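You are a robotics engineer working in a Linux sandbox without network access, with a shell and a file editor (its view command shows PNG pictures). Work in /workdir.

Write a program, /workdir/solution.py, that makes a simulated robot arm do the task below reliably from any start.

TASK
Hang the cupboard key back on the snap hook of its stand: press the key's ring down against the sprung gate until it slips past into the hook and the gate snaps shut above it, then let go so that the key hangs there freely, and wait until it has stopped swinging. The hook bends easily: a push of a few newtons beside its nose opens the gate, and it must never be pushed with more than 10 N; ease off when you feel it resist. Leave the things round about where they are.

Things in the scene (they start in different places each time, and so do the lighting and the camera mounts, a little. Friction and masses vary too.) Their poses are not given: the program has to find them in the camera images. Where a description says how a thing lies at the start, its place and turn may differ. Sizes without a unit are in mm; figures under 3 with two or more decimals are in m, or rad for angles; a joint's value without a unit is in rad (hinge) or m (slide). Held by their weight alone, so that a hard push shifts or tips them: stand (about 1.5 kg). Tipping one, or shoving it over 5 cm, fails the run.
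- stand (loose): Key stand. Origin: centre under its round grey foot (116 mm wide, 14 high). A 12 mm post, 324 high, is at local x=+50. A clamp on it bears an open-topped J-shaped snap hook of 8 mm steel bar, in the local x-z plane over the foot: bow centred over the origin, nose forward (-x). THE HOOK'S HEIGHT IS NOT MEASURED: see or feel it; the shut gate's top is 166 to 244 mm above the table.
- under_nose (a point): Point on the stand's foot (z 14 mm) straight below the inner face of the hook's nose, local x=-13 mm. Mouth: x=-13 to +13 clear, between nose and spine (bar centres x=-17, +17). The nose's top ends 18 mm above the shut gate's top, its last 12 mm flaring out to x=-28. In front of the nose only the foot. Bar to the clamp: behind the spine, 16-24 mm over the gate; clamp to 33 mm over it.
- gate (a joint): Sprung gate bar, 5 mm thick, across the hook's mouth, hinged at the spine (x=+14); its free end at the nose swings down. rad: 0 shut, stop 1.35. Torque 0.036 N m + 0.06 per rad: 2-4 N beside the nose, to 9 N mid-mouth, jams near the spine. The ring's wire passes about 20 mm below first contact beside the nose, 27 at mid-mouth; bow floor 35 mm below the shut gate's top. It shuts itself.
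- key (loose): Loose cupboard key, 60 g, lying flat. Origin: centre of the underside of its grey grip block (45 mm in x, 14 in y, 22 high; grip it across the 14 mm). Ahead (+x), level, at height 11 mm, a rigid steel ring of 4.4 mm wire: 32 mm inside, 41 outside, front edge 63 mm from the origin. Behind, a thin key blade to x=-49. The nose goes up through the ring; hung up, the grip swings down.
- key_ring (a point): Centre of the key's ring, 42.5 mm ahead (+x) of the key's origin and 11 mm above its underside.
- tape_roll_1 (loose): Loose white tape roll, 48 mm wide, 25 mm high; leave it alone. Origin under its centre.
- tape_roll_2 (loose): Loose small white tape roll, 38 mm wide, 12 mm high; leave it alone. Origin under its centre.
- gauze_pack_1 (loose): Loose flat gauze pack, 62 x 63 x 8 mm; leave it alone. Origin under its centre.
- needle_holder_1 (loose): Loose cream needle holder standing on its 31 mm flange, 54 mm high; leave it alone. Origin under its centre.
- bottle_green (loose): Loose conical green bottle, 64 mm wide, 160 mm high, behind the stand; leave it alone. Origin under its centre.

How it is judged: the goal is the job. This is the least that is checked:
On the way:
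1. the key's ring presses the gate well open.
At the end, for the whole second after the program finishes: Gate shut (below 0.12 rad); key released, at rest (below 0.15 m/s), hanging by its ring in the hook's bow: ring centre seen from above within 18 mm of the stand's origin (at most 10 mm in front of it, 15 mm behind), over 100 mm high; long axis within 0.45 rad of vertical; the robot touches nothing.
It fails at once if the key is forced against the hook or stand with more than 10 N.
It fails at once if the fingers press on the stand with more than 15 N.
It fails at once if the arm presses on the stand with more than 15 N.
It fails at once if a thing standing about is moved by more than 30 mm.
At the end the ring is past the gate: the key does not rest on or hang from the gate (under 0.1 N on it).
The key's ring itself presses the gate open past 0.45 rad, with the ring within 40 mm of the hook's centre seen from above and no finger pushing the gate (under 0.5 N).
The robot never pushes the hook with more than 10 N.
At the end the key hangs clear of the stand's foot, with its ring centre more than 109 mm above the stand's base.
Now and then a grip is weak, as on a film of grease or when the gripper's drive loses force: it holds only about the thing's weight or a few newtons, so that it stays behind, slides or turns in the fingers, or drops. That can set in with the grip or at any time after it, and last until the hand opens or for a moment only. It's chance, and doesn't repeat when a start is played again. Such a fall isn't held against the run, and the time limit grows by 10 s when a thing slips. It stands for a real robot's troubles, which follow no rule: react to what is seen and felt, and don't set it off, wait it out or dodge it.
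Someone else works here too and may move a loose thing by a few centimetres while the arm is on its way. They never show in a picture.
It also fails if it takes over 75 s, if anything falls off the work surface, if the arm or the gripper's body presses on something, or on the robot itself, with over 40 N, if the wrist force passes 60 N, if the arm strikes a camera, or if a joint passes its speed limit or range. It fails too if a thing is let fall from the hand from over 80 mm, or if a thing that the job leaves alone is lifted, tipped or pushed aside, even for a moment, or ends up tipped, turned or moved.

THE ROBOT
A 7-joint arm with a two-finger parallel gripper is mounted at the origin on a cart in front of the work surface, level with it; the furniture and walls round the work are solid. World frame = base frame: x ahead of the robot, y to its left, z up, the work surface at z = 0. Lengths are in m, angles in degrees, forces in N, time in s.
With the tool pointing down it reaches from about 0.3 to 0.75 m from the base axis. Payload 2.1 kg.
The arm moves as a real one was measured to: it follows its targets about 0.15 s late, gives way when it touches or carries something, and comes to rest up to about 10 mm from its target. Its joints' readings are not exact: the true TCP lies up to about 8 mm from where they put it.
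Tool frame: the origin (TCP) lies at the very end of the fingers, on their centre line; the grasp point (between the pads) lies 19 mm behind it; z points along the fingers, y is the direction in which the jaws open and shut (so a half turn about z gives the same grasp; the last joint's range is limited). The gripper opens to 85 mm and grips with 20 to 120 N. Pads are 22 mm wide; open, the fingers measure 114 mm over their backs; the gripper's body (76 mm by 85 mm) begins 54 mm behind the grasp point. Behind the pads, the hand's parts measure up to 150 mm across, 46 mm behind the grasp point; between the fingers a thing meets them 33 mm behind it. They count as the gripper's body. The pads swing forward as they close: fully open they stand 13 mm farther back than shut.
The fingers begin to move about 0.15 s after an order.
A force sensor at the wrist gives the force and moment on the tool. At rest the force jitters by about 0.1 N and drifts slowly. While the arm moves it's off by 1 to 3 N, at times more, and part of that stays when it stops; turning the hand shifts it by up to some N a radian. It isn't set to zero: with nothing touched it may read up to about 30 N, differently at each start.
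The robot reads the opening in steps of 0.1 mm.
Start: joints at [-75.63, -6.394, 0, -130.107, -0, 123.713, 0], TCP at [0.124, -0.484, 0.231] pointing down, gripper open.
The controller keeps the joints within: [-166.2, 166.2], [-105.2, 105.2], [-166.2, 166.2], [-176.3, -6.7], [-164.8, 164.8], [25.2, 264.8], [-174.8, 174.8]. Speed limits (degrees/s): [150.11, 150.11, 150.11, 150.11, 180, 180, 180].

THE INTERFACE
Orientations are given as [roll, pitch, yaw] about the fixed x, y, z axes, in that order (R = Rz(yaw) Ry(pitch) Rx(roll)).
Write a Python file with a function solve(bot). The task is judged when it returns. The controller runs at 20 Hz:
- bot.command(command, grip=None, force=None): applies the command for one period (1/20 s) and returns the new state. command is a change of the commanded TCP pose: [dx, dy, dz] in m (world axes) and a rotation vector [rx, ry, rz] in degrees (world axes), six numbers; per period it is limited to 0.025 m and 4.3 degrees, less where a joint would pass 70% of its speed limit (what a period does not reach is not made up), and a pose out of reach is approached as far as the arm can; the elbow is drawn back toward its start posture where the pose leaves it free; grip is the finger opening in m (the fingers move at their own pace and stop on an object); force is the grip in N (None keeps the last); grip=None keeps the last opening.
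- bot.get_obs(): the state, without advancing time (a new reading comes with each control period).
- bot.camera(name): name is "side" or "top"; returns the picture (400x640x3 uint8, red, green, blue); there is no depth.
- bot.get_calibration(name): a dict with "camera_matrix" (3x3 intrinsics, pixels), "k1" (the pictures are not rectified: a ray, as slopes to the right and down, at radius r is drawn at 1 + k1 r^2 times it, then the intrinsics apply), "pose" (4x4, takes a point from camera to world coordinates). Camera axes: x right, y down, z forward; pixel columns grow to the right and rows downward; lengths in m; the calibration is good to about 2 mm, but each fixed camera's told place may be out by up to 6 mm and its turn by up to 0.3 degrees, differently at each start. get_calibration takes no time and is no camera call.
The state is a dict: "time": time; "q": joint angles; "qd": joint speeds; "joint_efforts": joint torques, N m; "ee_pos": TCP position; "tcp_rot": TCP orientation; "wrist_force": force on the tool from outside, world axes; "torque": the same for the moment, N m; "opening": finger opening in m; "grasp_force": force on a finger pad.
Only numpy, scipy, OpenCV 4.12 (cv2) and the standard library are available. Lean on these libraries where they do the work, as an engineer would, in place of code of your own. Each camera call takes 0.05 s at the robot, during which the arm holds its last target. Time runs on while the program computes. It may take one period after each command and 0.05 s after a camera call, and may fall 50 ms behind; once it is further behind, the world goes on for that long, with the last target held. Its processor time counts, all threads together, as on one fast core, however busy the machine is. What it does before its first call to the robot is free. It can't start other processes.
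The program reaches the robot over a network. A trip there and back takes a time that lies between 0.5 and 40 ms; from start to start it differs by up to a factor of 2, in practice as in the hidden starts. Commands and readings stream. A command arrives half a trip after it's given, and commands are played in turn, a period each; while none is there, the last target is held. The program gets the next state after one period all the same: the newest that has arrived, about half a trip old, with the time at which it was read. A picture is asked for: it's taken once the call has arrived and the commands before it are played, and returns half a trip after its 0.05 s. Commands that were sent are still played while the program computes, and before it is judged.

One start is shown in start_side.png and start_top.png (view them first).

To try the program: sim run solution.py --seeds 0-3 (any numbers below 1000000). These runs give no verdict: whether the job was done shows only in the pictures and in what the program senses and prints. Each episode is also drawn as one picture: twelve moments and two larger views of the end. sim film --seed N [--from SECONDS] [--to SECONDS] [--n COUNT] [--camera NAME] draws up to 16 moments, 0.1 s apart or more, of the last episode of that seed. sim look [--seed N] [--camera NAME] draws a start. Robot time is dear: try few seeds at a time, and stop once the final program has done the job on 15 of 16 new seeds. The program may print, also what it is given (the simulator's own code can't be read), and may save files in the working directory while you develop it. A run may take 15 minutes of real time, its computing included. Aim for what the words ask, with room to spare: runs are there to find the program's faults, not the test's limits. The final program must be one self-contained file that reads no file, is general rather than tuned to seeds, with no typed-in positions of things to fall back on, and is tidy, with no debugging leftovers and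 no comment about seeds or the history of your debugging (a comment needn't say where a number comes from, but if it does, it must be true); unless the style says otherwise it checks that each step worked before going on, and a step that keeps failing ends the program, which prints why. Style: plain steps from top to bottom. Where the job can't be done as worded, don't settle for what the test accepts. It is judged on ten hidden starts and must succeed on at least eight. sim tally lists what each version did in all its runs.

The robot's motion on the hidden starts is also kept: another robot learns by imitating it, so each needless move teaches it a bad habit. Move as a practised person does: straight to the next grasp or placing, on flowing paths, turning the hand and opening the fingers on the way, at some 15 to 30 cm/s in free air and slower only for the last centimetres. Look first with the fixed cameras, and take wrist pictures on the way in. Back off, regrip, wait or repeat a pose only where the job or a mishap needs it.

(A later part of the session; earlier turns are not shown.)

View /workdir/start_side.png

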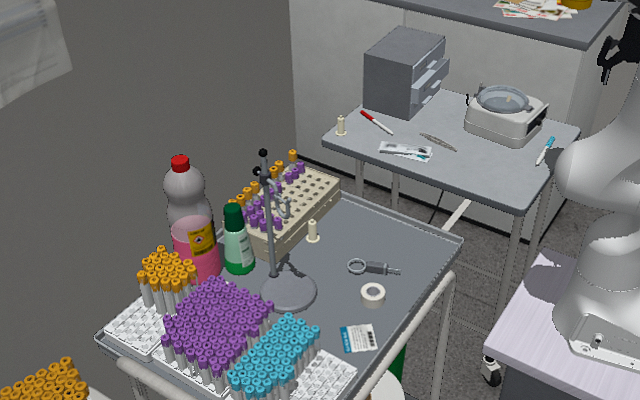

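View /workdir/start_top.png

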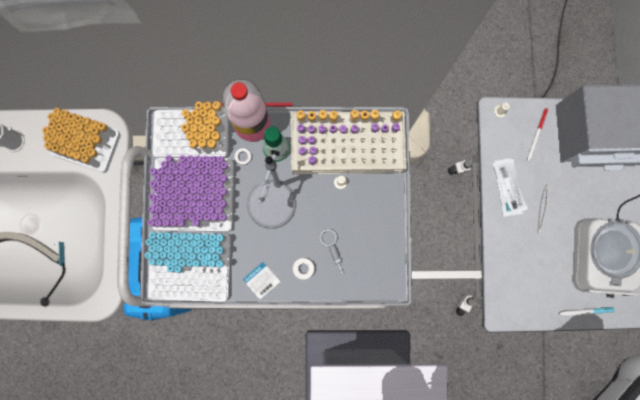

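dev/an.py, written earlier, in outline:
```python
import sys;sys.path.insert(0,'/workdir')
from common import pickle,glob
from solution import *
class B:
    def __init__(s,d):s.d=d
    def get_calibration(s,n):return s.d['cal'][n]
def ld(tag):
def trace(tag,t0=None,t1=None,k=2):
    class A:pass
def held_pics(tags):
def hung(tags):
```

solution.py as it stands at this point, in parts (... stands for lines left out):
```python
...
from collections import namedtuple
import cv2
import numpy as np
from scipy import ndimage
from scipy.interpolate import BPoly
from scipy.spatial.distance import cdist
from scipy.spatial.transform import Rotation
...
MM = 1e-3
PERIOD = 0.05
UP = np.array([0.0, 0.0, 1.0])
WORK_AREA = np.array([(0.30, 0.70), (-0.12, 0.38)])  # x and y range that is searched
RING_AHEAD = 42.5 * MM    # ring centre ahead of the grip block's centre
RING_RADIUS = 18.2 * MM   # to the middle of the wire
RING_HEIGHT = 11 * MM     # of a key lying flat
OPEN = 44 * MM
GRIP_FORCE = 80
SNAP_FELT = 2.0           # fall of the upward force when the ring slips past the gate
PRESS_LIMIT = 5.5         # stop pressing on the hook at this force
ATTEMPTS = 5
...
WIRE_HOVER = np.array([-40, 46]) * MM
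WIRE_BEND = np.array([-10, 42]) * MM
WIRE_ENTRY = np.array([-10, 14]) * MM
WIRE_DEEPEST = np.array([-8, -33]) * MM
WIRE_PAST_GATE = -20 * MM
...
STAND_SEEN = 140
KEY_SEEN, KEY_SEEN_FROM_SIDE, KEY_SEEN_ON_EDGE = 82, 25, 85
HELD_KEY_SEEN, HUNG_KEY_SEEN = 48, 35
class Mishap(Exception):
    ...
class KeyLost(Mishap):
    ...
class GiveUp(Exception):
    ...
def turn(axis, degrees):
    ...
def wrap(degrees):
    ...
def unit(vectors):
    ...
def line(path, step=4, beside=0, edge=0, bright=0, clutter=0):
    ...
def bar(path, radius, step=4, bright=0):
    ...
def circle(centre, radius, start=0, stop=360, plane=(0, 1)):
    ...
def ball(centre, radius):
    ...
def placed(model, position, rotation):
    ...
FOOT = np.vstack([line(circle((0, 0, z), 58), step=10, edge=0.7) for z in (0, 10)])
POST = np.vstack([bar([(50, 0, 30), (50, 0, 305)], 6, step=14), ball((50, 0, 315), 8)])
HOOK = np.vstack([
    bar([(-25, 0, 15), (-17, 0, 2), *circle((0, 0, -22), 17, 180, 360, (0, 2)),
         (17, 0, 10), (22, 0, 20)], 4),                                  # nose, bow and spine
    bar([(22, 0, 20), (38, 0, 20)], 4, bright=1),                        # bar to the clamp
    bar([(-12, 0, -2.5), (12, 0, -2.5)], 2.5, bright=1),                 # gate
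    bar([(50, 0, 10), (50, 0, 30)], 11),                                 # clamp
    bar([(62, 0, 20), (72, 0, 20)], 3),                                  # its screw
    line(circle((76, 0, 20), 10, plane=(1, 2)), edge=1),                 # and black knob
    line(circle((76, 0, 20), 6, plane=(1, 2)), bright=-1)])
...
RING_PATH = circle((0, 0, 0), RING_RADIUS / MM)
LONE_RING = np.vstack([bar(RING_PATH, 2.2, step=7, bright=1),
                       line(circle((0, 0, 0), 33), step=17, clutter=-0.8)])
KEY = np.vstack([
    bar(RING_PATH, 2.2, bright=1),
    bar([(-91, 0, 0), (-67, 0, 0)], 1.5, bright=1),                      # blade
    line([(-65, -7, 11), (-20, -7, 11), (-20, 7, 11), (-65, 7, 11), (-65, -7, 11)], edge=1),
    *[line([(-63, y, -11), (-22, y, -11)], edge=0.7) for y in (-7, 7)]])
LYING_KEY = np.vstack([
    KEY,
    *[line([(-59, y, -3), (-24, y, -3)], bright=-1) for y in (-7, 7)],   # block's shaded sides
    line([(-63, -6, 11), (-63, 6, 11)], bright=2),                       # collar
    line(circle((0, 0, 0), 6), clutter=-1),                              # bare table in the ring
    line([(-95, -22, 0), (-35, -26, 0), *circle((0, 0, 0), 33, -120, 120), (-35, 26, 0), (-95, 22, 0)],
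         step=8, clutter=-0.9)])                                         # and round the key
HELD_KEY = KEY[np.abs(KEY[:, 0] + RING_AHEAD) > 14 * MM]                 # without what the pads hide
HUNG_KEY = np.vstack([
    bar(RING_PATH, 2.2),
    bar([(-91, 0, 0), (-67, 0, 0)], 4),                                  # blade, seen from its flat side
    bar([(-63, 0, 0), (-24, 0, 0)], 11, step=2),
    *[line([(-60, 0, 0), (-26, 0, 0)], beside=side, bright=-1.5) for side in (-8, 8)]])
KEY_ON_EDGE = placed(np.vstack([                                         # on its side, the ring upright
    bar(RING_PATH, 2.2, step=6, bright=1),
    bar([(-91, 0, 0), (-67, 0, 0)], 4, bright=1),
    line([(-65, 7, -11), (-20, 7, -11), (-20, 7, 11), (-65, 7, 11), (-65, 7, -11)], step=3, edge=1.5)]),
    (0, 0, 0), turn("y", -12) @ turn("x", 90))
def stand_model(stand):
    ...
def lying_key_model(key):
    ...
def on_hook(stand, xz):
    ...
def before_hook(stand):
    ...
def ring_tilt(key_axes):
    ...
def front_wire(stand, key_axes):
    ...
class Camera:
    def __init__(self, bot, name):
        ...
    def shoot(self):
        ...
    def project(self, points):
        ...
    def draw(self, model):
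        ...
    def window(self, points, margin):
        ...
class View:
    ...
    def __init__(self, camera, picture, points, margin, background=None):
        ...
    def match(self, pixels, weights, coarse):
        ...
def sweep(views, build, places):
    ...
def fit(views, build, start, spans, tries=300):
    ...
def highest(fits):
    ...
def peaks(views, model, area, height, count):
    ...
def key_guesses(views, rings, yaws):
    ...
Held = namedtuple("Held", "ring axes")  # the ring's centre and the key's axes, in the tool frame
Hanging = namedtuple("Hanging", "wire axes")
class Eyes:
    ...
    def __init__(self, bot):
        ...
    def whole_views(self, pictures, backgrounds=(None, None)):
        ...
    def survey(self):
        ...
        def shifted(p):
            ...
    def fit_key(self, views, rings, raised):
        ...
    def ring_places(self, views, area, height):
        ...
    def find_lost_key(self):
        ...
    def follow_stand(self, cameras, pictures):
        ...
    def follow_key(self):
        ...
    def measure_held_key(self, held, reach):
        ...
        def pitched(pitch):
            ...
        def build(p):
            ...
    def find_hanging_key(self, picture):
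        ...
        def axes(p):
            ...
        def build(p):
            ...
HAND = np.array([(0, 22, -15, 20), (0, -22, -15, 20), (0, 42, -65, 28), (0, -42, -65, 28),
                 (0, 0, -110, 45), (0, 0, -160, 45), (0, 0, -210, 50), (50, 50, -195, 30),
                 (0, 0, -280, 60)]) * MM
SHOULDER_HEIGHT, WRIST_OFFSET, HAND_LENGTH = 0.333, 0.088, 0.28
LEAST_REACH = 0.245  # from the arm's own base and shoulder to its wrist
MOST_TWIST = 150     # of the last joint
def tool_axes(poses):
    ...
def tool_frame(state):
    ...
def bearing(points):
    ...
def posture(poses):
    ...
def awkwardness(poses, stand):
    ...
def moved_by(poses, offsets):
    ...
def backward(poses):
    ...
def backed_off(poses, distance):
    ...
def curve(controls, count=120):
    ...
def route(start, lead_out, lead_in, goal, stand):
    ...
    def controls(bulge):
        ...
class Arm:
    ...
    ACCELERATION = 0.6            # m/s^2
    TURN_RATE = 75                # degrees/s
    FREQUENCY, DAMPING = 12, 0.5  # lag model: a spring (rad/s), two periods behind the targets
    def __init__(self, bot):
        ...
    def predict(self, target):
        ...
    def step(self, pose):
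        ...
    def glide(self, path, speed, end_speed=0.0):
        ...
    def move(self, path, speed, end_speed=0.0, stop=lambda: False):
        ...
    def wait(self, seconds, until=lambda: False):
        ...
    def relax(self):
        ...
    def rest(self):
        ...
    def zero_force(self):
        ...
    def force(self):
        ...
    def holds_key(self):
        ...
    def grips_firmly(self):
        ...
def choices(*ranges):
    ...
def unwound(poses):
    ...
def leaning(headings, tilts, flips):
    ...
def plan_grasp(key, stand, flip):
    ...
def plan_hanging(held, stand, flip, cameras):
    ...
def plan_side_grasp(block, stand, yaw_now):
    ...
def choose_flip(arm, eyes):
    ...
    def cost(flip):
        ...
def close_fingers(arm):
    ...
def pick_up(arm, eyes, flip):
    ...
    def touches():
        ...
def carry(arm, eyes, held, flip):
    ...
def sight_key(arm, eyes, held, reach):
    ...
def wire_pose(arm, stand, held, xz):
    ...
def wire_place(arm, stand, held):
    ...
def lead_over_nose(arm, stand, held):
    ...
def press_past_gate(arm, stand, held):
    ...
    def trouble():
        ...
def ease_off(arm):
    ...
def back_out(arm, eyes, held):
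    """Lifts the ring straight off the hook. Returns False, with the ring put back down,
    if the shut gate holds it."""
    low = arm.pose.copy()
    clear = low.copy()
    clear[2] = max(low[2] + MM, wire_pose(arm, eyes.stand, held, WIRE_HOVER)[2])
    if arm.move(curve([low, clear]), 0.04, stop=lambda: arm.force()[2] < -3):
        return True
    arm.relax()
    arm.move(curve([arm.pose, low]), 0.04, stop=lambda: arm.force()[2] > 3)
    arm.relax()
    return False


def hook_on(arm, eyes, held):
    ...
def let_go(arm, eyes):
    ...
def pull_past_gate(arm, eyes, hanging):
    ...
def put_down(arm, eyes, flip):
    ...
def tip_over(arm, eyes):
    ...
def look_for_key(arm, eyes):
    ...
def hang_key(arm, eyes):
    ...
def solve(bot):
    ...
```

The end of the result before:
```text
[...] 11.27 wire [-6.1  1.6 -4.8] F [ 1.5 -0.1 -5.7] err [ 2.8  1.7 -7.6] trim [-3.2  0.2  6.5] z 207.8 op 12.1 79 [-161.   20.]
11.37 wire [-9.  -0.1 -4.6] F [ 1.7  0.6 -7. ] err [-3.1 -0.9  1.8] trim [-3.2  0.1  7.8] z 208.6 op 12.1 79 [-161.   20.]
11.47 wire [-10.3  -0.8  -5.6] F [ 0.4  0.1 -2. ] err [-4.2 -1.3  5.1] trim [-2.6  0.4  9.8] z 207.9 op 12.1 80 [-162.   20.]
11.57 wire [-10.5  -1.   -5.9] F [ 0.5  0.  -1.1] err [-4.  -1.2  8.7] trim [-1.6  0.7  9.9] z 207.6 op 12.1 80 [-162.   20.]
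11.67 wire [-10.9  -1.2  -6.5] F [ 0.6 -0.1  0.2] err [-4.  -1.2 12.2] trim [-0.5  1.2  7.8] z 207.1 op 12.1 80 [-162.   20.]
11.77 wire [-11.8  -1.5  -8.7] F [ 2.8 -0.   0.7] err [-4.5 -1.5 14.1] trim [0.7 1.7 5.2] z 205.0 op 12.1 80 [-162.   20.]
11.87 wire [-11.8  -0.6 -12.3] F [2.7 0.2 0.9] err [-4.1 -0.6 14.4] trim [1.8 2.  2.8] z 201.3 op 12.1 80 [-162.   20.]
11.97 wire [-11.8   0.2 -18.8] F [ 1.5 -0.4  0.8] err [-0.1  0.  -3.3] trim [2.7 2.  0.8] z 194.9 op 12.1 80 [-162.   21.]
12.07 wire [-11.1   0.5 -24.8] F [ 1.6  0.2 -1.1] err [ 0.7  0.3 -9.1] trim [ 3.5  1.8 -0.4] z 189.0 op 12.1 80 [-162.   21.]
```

```bash
cd /workdir; python3 - <<'E'
s=open('solution.py').read()
a='''    if arm.move(curve([low, clear]), 0.04, stop=lambda: arm.force()[2] < -3):
        return True
    arm.relax()
    arm.move(curve([arm.pose, low]), 0.04, stop=lambda: arm.force()[2] > 3)
    arm.relax()
    return False
'''
b='''    if arm.move(curve([low, clear]), 0.025, stop=lambda: arm.force()[2] < -2.5):
        return True
    arm.relax()
    arm.move(curve([arm.pose, low]), 0.03, stop=lambda: arm.force()[2] > 3)
    ease_off(arm)
    return False
'''
assert a in s; s=s.replace(a,b)
open('solution.py','w').write(s)
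E
sed -n 1,62p solution.py; python3 - <<'E'
import ast,re
s=open('/workdir/solution.py').read()
names=set(re.findall(r'^\s*(?:def|class) (\w+)',s,re.M))|set(re.findall(r'\b[A-Z][A-Z_]{2,}\b',s))
print('used once:',[n for n in names if len(re.findall(r'\b'+n+r'\b',s))<2])
E
sim run solution.py --seeds 100-107
```

```text
"""Hang the cupboard key on the snap hook of its stand.

The stand and the key are found by matching outline models to both fixed cameras. The key is
picked up and held in front of the hook, with the hand leaning back so that both cameras see the
ring. Measuring ring and hook in the same pictures cancels the errors of the cameras and the arm.
The ring is then led over the nose and pressed past the gate under a force limit, and let go.

Lengths are in m (model outlines in mm), angles in degrees, forces in N.
"""
from collections import namedtuple

import cv2
import numpy as np
from scipy import ndimage
from scipy.interpolate import BPoly
from scipy.spatial.distance import cdist
from scipy.spatial.transform import Rotation

cv2.setNumThreads(1)

MM = 1e-3
PERIOD = 0.05
UP = np.array([0.0, 0.0, 1.0])
WORK_AREA = np.array([(0.30, 0.70), (-0.12, 0.38)])  # x and y range that is searched

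RING_AHEAD = 42.5 * MM    # ring centre ahead of the grip block's centre
RING_RADIUS = 18.2 * MM   # to the middle of the wire
RING_HEIGHT = 11 * MM     # of a key lying flat

OPEN = 44 * MM
GRIP_FORCE = 80
SNAP_FELT = 2.0           # fall of the upward force when the ring slips past the gate
PRESS_LIMIT = 5.5         # stop pressing on the hook at this force
ATTEMPTS = 5

# Way of the ring's front wire in the hook's plane: (x, z) from the middle of the shut gate's top.
WIRE_HOVER = np.array([-40, 46]) * MM
WIRE_BEND = np.array([-10, 42]) * MM
WIRE_ENTRY = np.array([-10, 14]) * MM
WIRE_DEEPEST = np.array([-8, -33]) * MM
WIRE_PAST_GATE = -20 * MM

# Least match scores at which a thing counts as seen.
STAND_SEEN = 140
KEY_SEEN, KEY_SEEN_FROM_SIDE, KEY_SEEN_ON_EDGE = 82, 25, 85
HELD_KEY_SEEN, HUNG_KEY_SEEN = 48, 35


class Mishap(Exception):
    """A step did not work, but the job can be tried again."""


class KeyLost(Mishap):
    """The key has to be searched for."""


class GiveUp(Exception):
    """The job cannot go on."""


def turn(axis, degrees):
    return Rotation.from_euler(axis, degrees, degrees=True).as_matrix()
used once: ['INTER_CUBIC', 'solve', 'TCP', 'INTER_LINEAR']
seed 100: ran (25.34 s, 0.53 s of it while the program computed)
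  peaks (forces smoothed over 0.04 s; joint_speed as a share of its limit): {'wrist_N': 9.68, 'joint_speed': 0.41}
  printed:
    The key hangs still on the hook.
seed 101: ran (24.46 s, 0.53 s of it while the program computed)
  peaks (forces smoothed over 0.04 s; joint_speed as a share of its limit): {'wrist_N': 7.98, 'joint_speed': 0.38}
  printed:
    The key hangs still on the hook.
seed 102: ran (25.07 s, 0.55 s of it while the program computed)
  peaks (forces smoothed over 0.04 s; joint_speed as a share of its limit): {'wrist_N': 6.1, 'joint_speed': 0.39}; upsets: ['key was moved 26 mm at 2.4 s']
  printed:
    The key hangs still on the hook.
seed 103: ran (22.27 s, 0.6 s of it while the program computed)
  peaks (forces smoothed over 0.04 s; joint_speed as a share of its limit): {'wrist_N': 6.6, 'joint_speed': 0.38}; upsets: ['key was moved 18 mm at 2.6 s']
  printed:
    The key hangs still on the hook.
seed 104: ran (25.67 s, 0.8 s of it while the program computed)
  peaks (forces smoothed over 0.04 s; joint_speed as a share of its limit): {'wrist_N': 7.31, 'joint_speed': 0.4}
  printed:
    The key hangs still on the hook.
seed 105: ran (23.88 s, 0.38 s of it while the program computed)
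  peaks (forces smoothed over 0.04 s; joint_speed as a share of its limit): {'wrist_N': 7.01, 'joint_speed': 0.45}; upsets: ['key was moved 29 mm at 2.7 s']
  printed:
    The key hangs still on the hook.
seed 106: ran (23.36 s, 0.91 s of it while the program computed)
  peaks (forces smoothed over 0.04 s; joint_speed as a share of its limit): {'wrist_N': 6.93, 'joint_speed': 0.37}
  printed:
    The key hangs still on the hook.
seed 107: ran (21.92 s, 0.57 s of it while the program computed)
  peaks (forces smoothed over 0.04 s; joint_speed as a share of its limit): {'wrist_N': 5.58, 'joint_speed': 0.42}
  printed:
    The key hangs still on the hook.
seed 100 drawn, picture: /workdir/pics/film_56_100.png
seed 101 drawn, picture: /workdir/pics/film_56_101.png
seed 102 drawn, picture: /workdir/pics/film_56_102.png
seed 103 drawn, picture: /workdir/pics/film_56_103.png
seed 104 drawn, picture: /workdir/pics/film_56_104.png
seed 105 drawn, picture: /workdir/pics/film_56_105.png
seed 106 drawn, picture: /workdir/pics/film_56_106.png
seed 107 drawn, picture: /workdir/pics/film_56_107.png
8 run
```

```bash
cd /workdir; sim run solution.py --seeds 108-115 | grep -v drawn; sim tally | tail -3; python3 - <<'E'
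import cv2,glob,numpy as np
T=[]
for s in range(100,116):
    im=cv2.imread(sorted(glob.glob(f'/workdir/pics/film_*_{s}.png'))[-1])[675+140:675+380,600+200:600+440]
    t=cv2.resize(im,None,fx=2,fy=2,interpolation=cv2.INTER_CUBIC);cv2.putText(t,str(s),(5,25),0,.9,(0,255,255),2);T.append(t)
cv2.imwrite('/workdir/pics/ends.png',np.vstack([np.hstack(T[i:i+4]) for i in range(0,16,4)]))
E
```

View /workdir/pics/ends.png

```text
seed 108: ran (26.08 s, 0.52 s of it while the program computed)
  peaks (forces smoothed over 0.04 s; joint_speed as a share of its limit): {'wrist_N': 5.16, 'joint_speed': 0.34}; upsets: ['key was moved 27 mm at 2.5 s']
  printed:
    The key hangs still on the hook.
seed 109: ran (29.61 s, 0.78 s of it while the program computed)
  peaks (forces smoothed over 0.04 s; joint_speed as a share of its limit): {'wrist_N': 6.95, 'joint_speed': 0.4}
  printed:
    7.2 s: the grip has gone weak
    The key hangs still on the hook.
seed 110: ran (23.23 s, 0.87 s of it while the program computed)
  peaks (forces smoothed over 0.04 s; joint_speed as a share of its limit): {'wrist_N': 3.76, 'joint_speed': 0.41}
  printed:
    The key hangs still on the hook.
seed 111: ran (27.97 s, 1.6 s of it while the program computed)
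  peaks (forces smoothed over 0.04 s; joint_speed as a share of its limit): {'wrist_N': 7.68, 'joint_speed': 0.38}
  printed:
    The key hangs still on the hook.
seed 112: ran (26.07 s, 0.67 s of it while the program computed)
  peaks (forces smoothed over 0.04 s; joint_speed as a share of its limit): {'wrist_N': 5.04, 'joint_speed': 0.53}
  printed:
    The key hangs still on the hook.
seed 113: ran (23.64 s, 0.58 s of it while the program computed)
  peaks (forces smoothed over 0.04 s; joint_speed as a share of its limit): {'wrist_N': 4.49, 'joint_speed': 0.43}
  printed:
    The key hangs still on the hook.
seed 114: ran (22.69 s, 0.71 s of it while the program computed)
  peaks (forces smoothed over 0.04 s; joint_speed as a share of its limit): {'wrist_N': 8.0, 'joint_speed': 0.38}
  printed:
    The key hangs still on the hook.
seed 115: ran (23.14 s, 0.71 s of it while the program computed)
  peaks (forces smoothed over 0.04 s; joint_speed as a share of its limit): {'wrist_N': 7.53, 'joint_speed': 0.44}
  printed:
    The key hangs still on the hook.
8 run
version 9, dev/rec.py: 5 runs, on seeds 0,7,10,13-14; peak wrist force 16 N, highest fall 144 mm, largest shift of a thing to be left alone 56 mm
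version 10, dev/rec.py: 3 runs, on seeds 4,6,9; peak wrist force 7 N, highest fall 107 mm, largest shift of a thing to be left alone 0 mm
version 11, solution.py as it stands: 16 runs, on seeds 100-115; peak wrist force 10 N, highest fall 10 mm, largest shift of a thing to be left alone 0 mm
```

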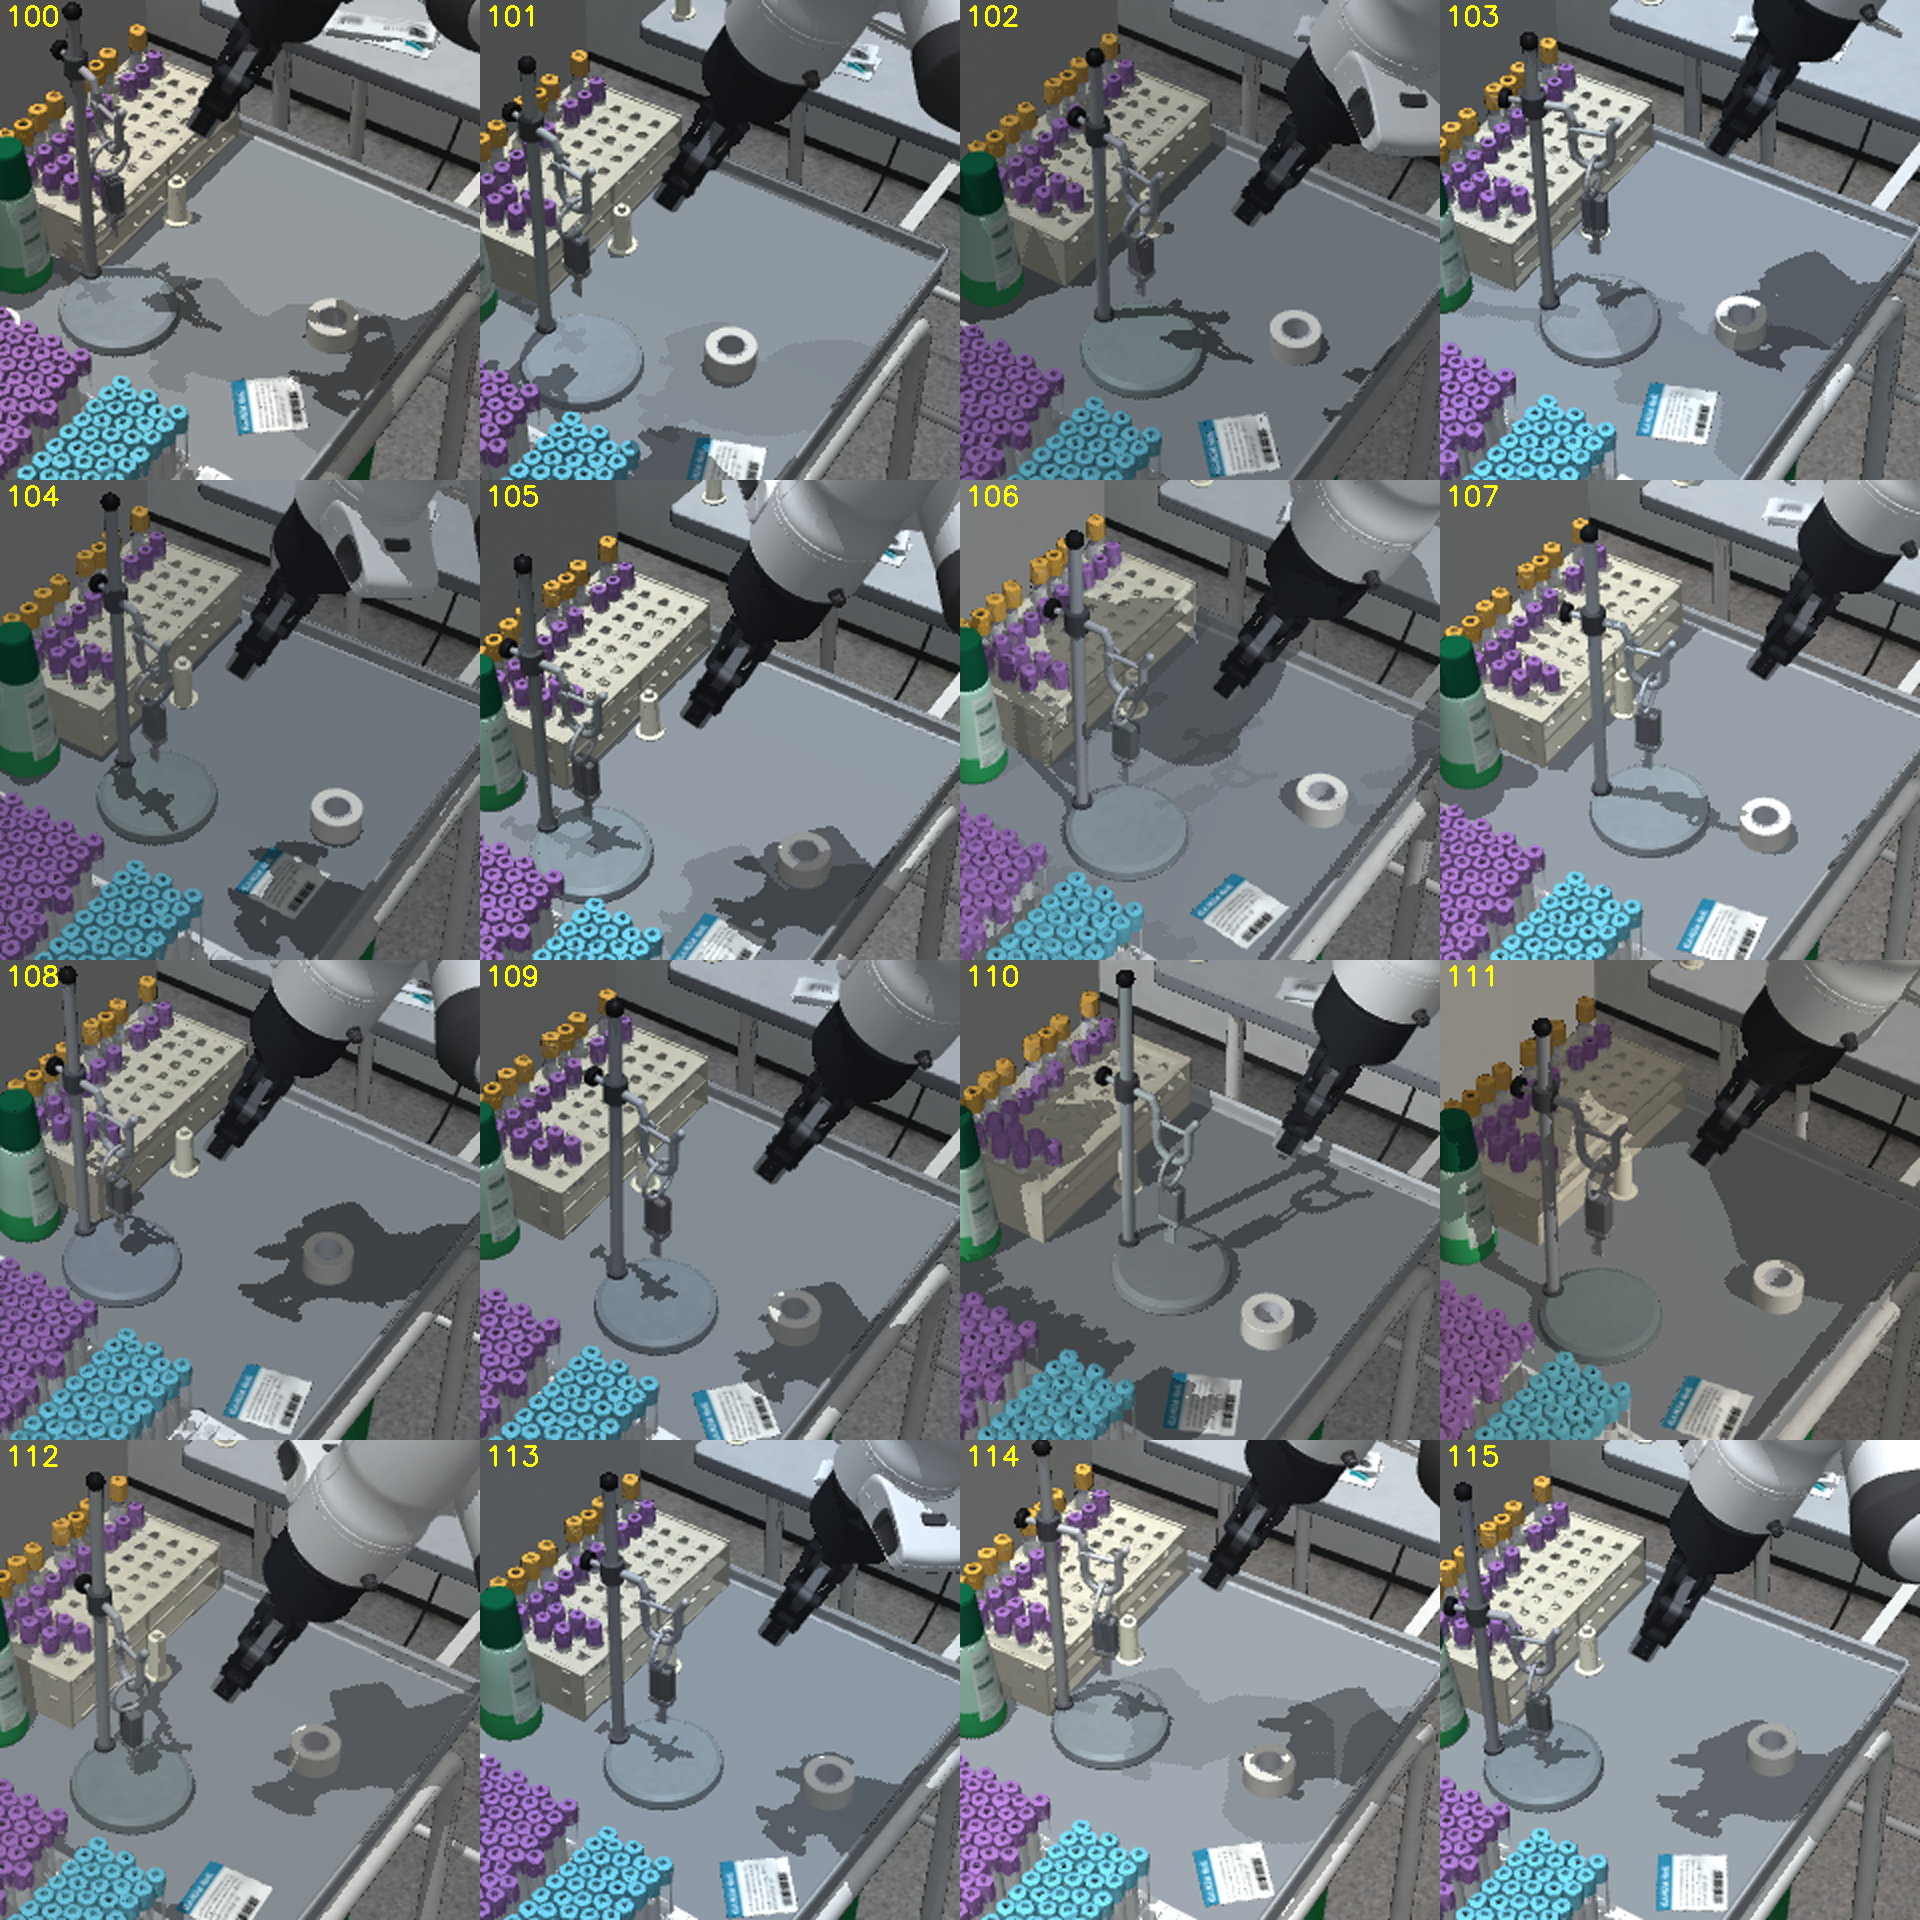

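```bash
cd /workdir; sim tally; cd dev; python3 -c "
from an import *
R=[]
for t in(55146,66293,67245,66149,42280):
    d,e=ld(t);P=[p[1] for p in d['pics'] if p[0]=='top'];R.append(np.vstack([P[0][90:320,200:430],P[-1][90:320,200:430]]))
cv2.imwrite('../pics/z.png',cv2.resize(np.hstack(R)[:,:,::-1],None,fx=1.6,fy=1.6))"
```

View /workdir/pics/z.png

```text
version 1, dev/grab.py: 2 runs, on seeds 0-1; peak wrist force 0 N, highest fall 0 mm, largest shift of a thing to be left alone 0 mm
version 2, dev/grab.py: 10 runs, on seeds 2-11; peak wrist force 0 N, highest fall 0 mm, largest shift of a thing to be left alone 0 mm
version 3, dev/proto.py: 4 runs, on seeds 1-4; peak wrist force 6 N, highest fall 0 mm, largest shift of a thing to be left alone 8 mm
version 4, dev/rec.py: 4 runs, on seeds 0-3; peak wrist force 13 N, highest fall 9 mm, largest shift of a thing to be left alone 0 mm
version 5, dev/rec.py: 8 runs, on seeds 4-11; peak wrist force 23 N, highest fall 6 mm, largest shift of a thing to be left alone 0 mm
version 6, dev/rec.py: 4 runs, on seeds 12-15; peak wrist force 8 N, highest fall 9 mm, largest shift of a thing to be left alone 0 mm
version 7, dev/rec.py: 4 runs, on seeds 12-15; peak wrist force 8 N, highest fall 117 mm, largest shift of a thing to be left alone 41 mm
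version 8, dev/rec.py: 4 runs, on seeds 12-15; peak wrist force 8 N, highest fall 156 mm, largest shift of a thing to be left alone 56 mm
version 9, dev/rec.py: 5 runs, on seeds 0,7,10,13-14; peak wrist force 16 N, highest fall 144 mm, largest shift of a thing to be left alone 56 mm
version 10, dev/rec.py: 3 runs, on seeds 4,6,9; peak wrist force 7 N, highest fall 107 mm, largest shift of a thing to be left alone 0 mm
version 11, solution.py as it stands: 16 runs, on seeds 100-115; peak wrist force 10 N, highest fall 10 mm, largest shift of a thing to be left alone 0 mm
```

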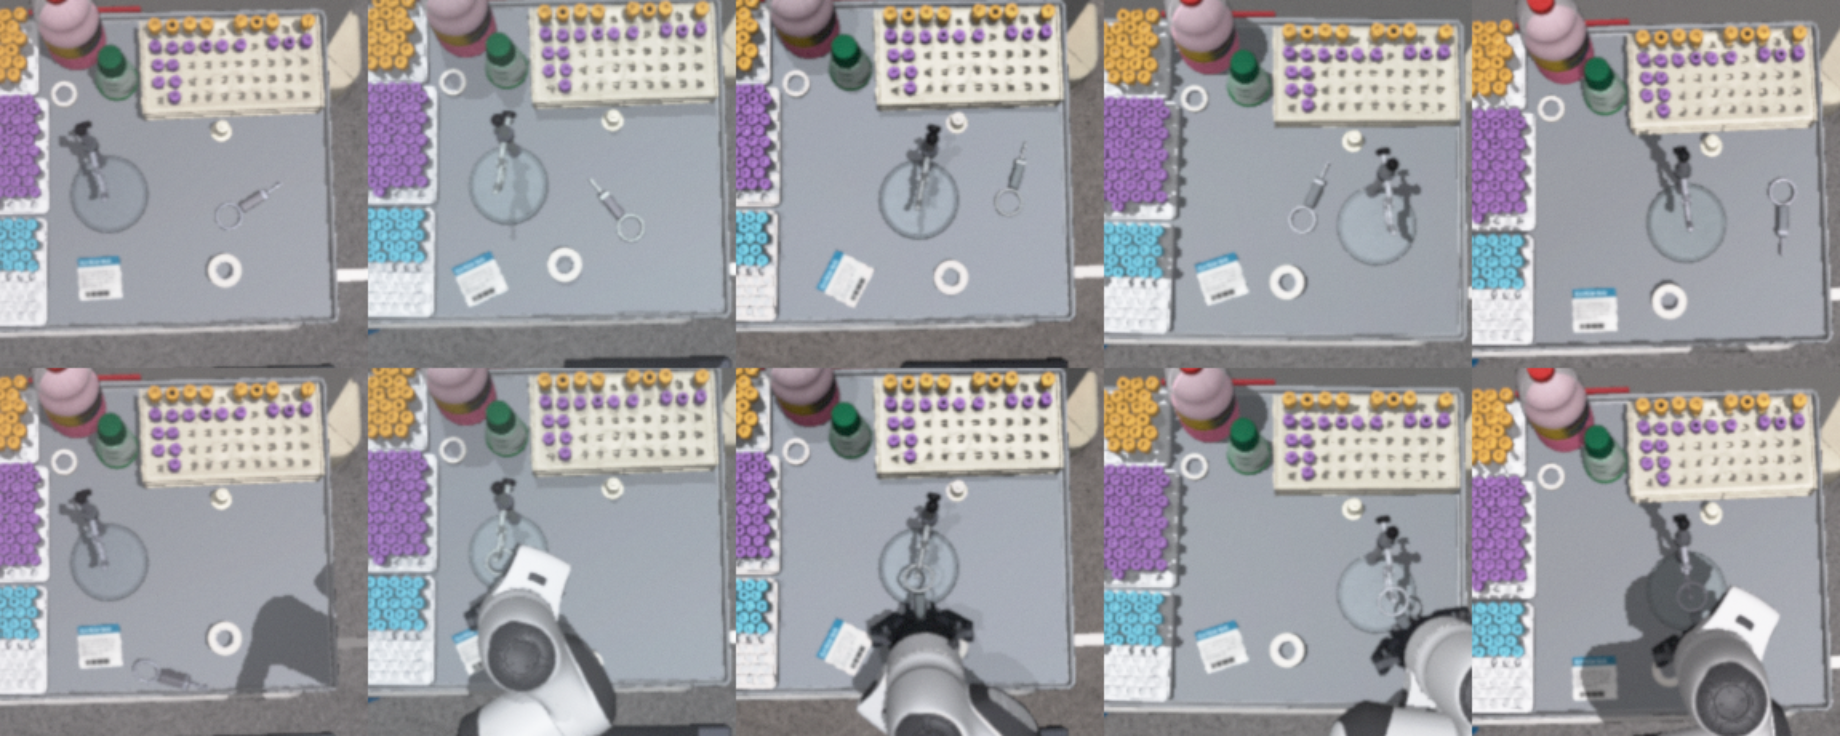

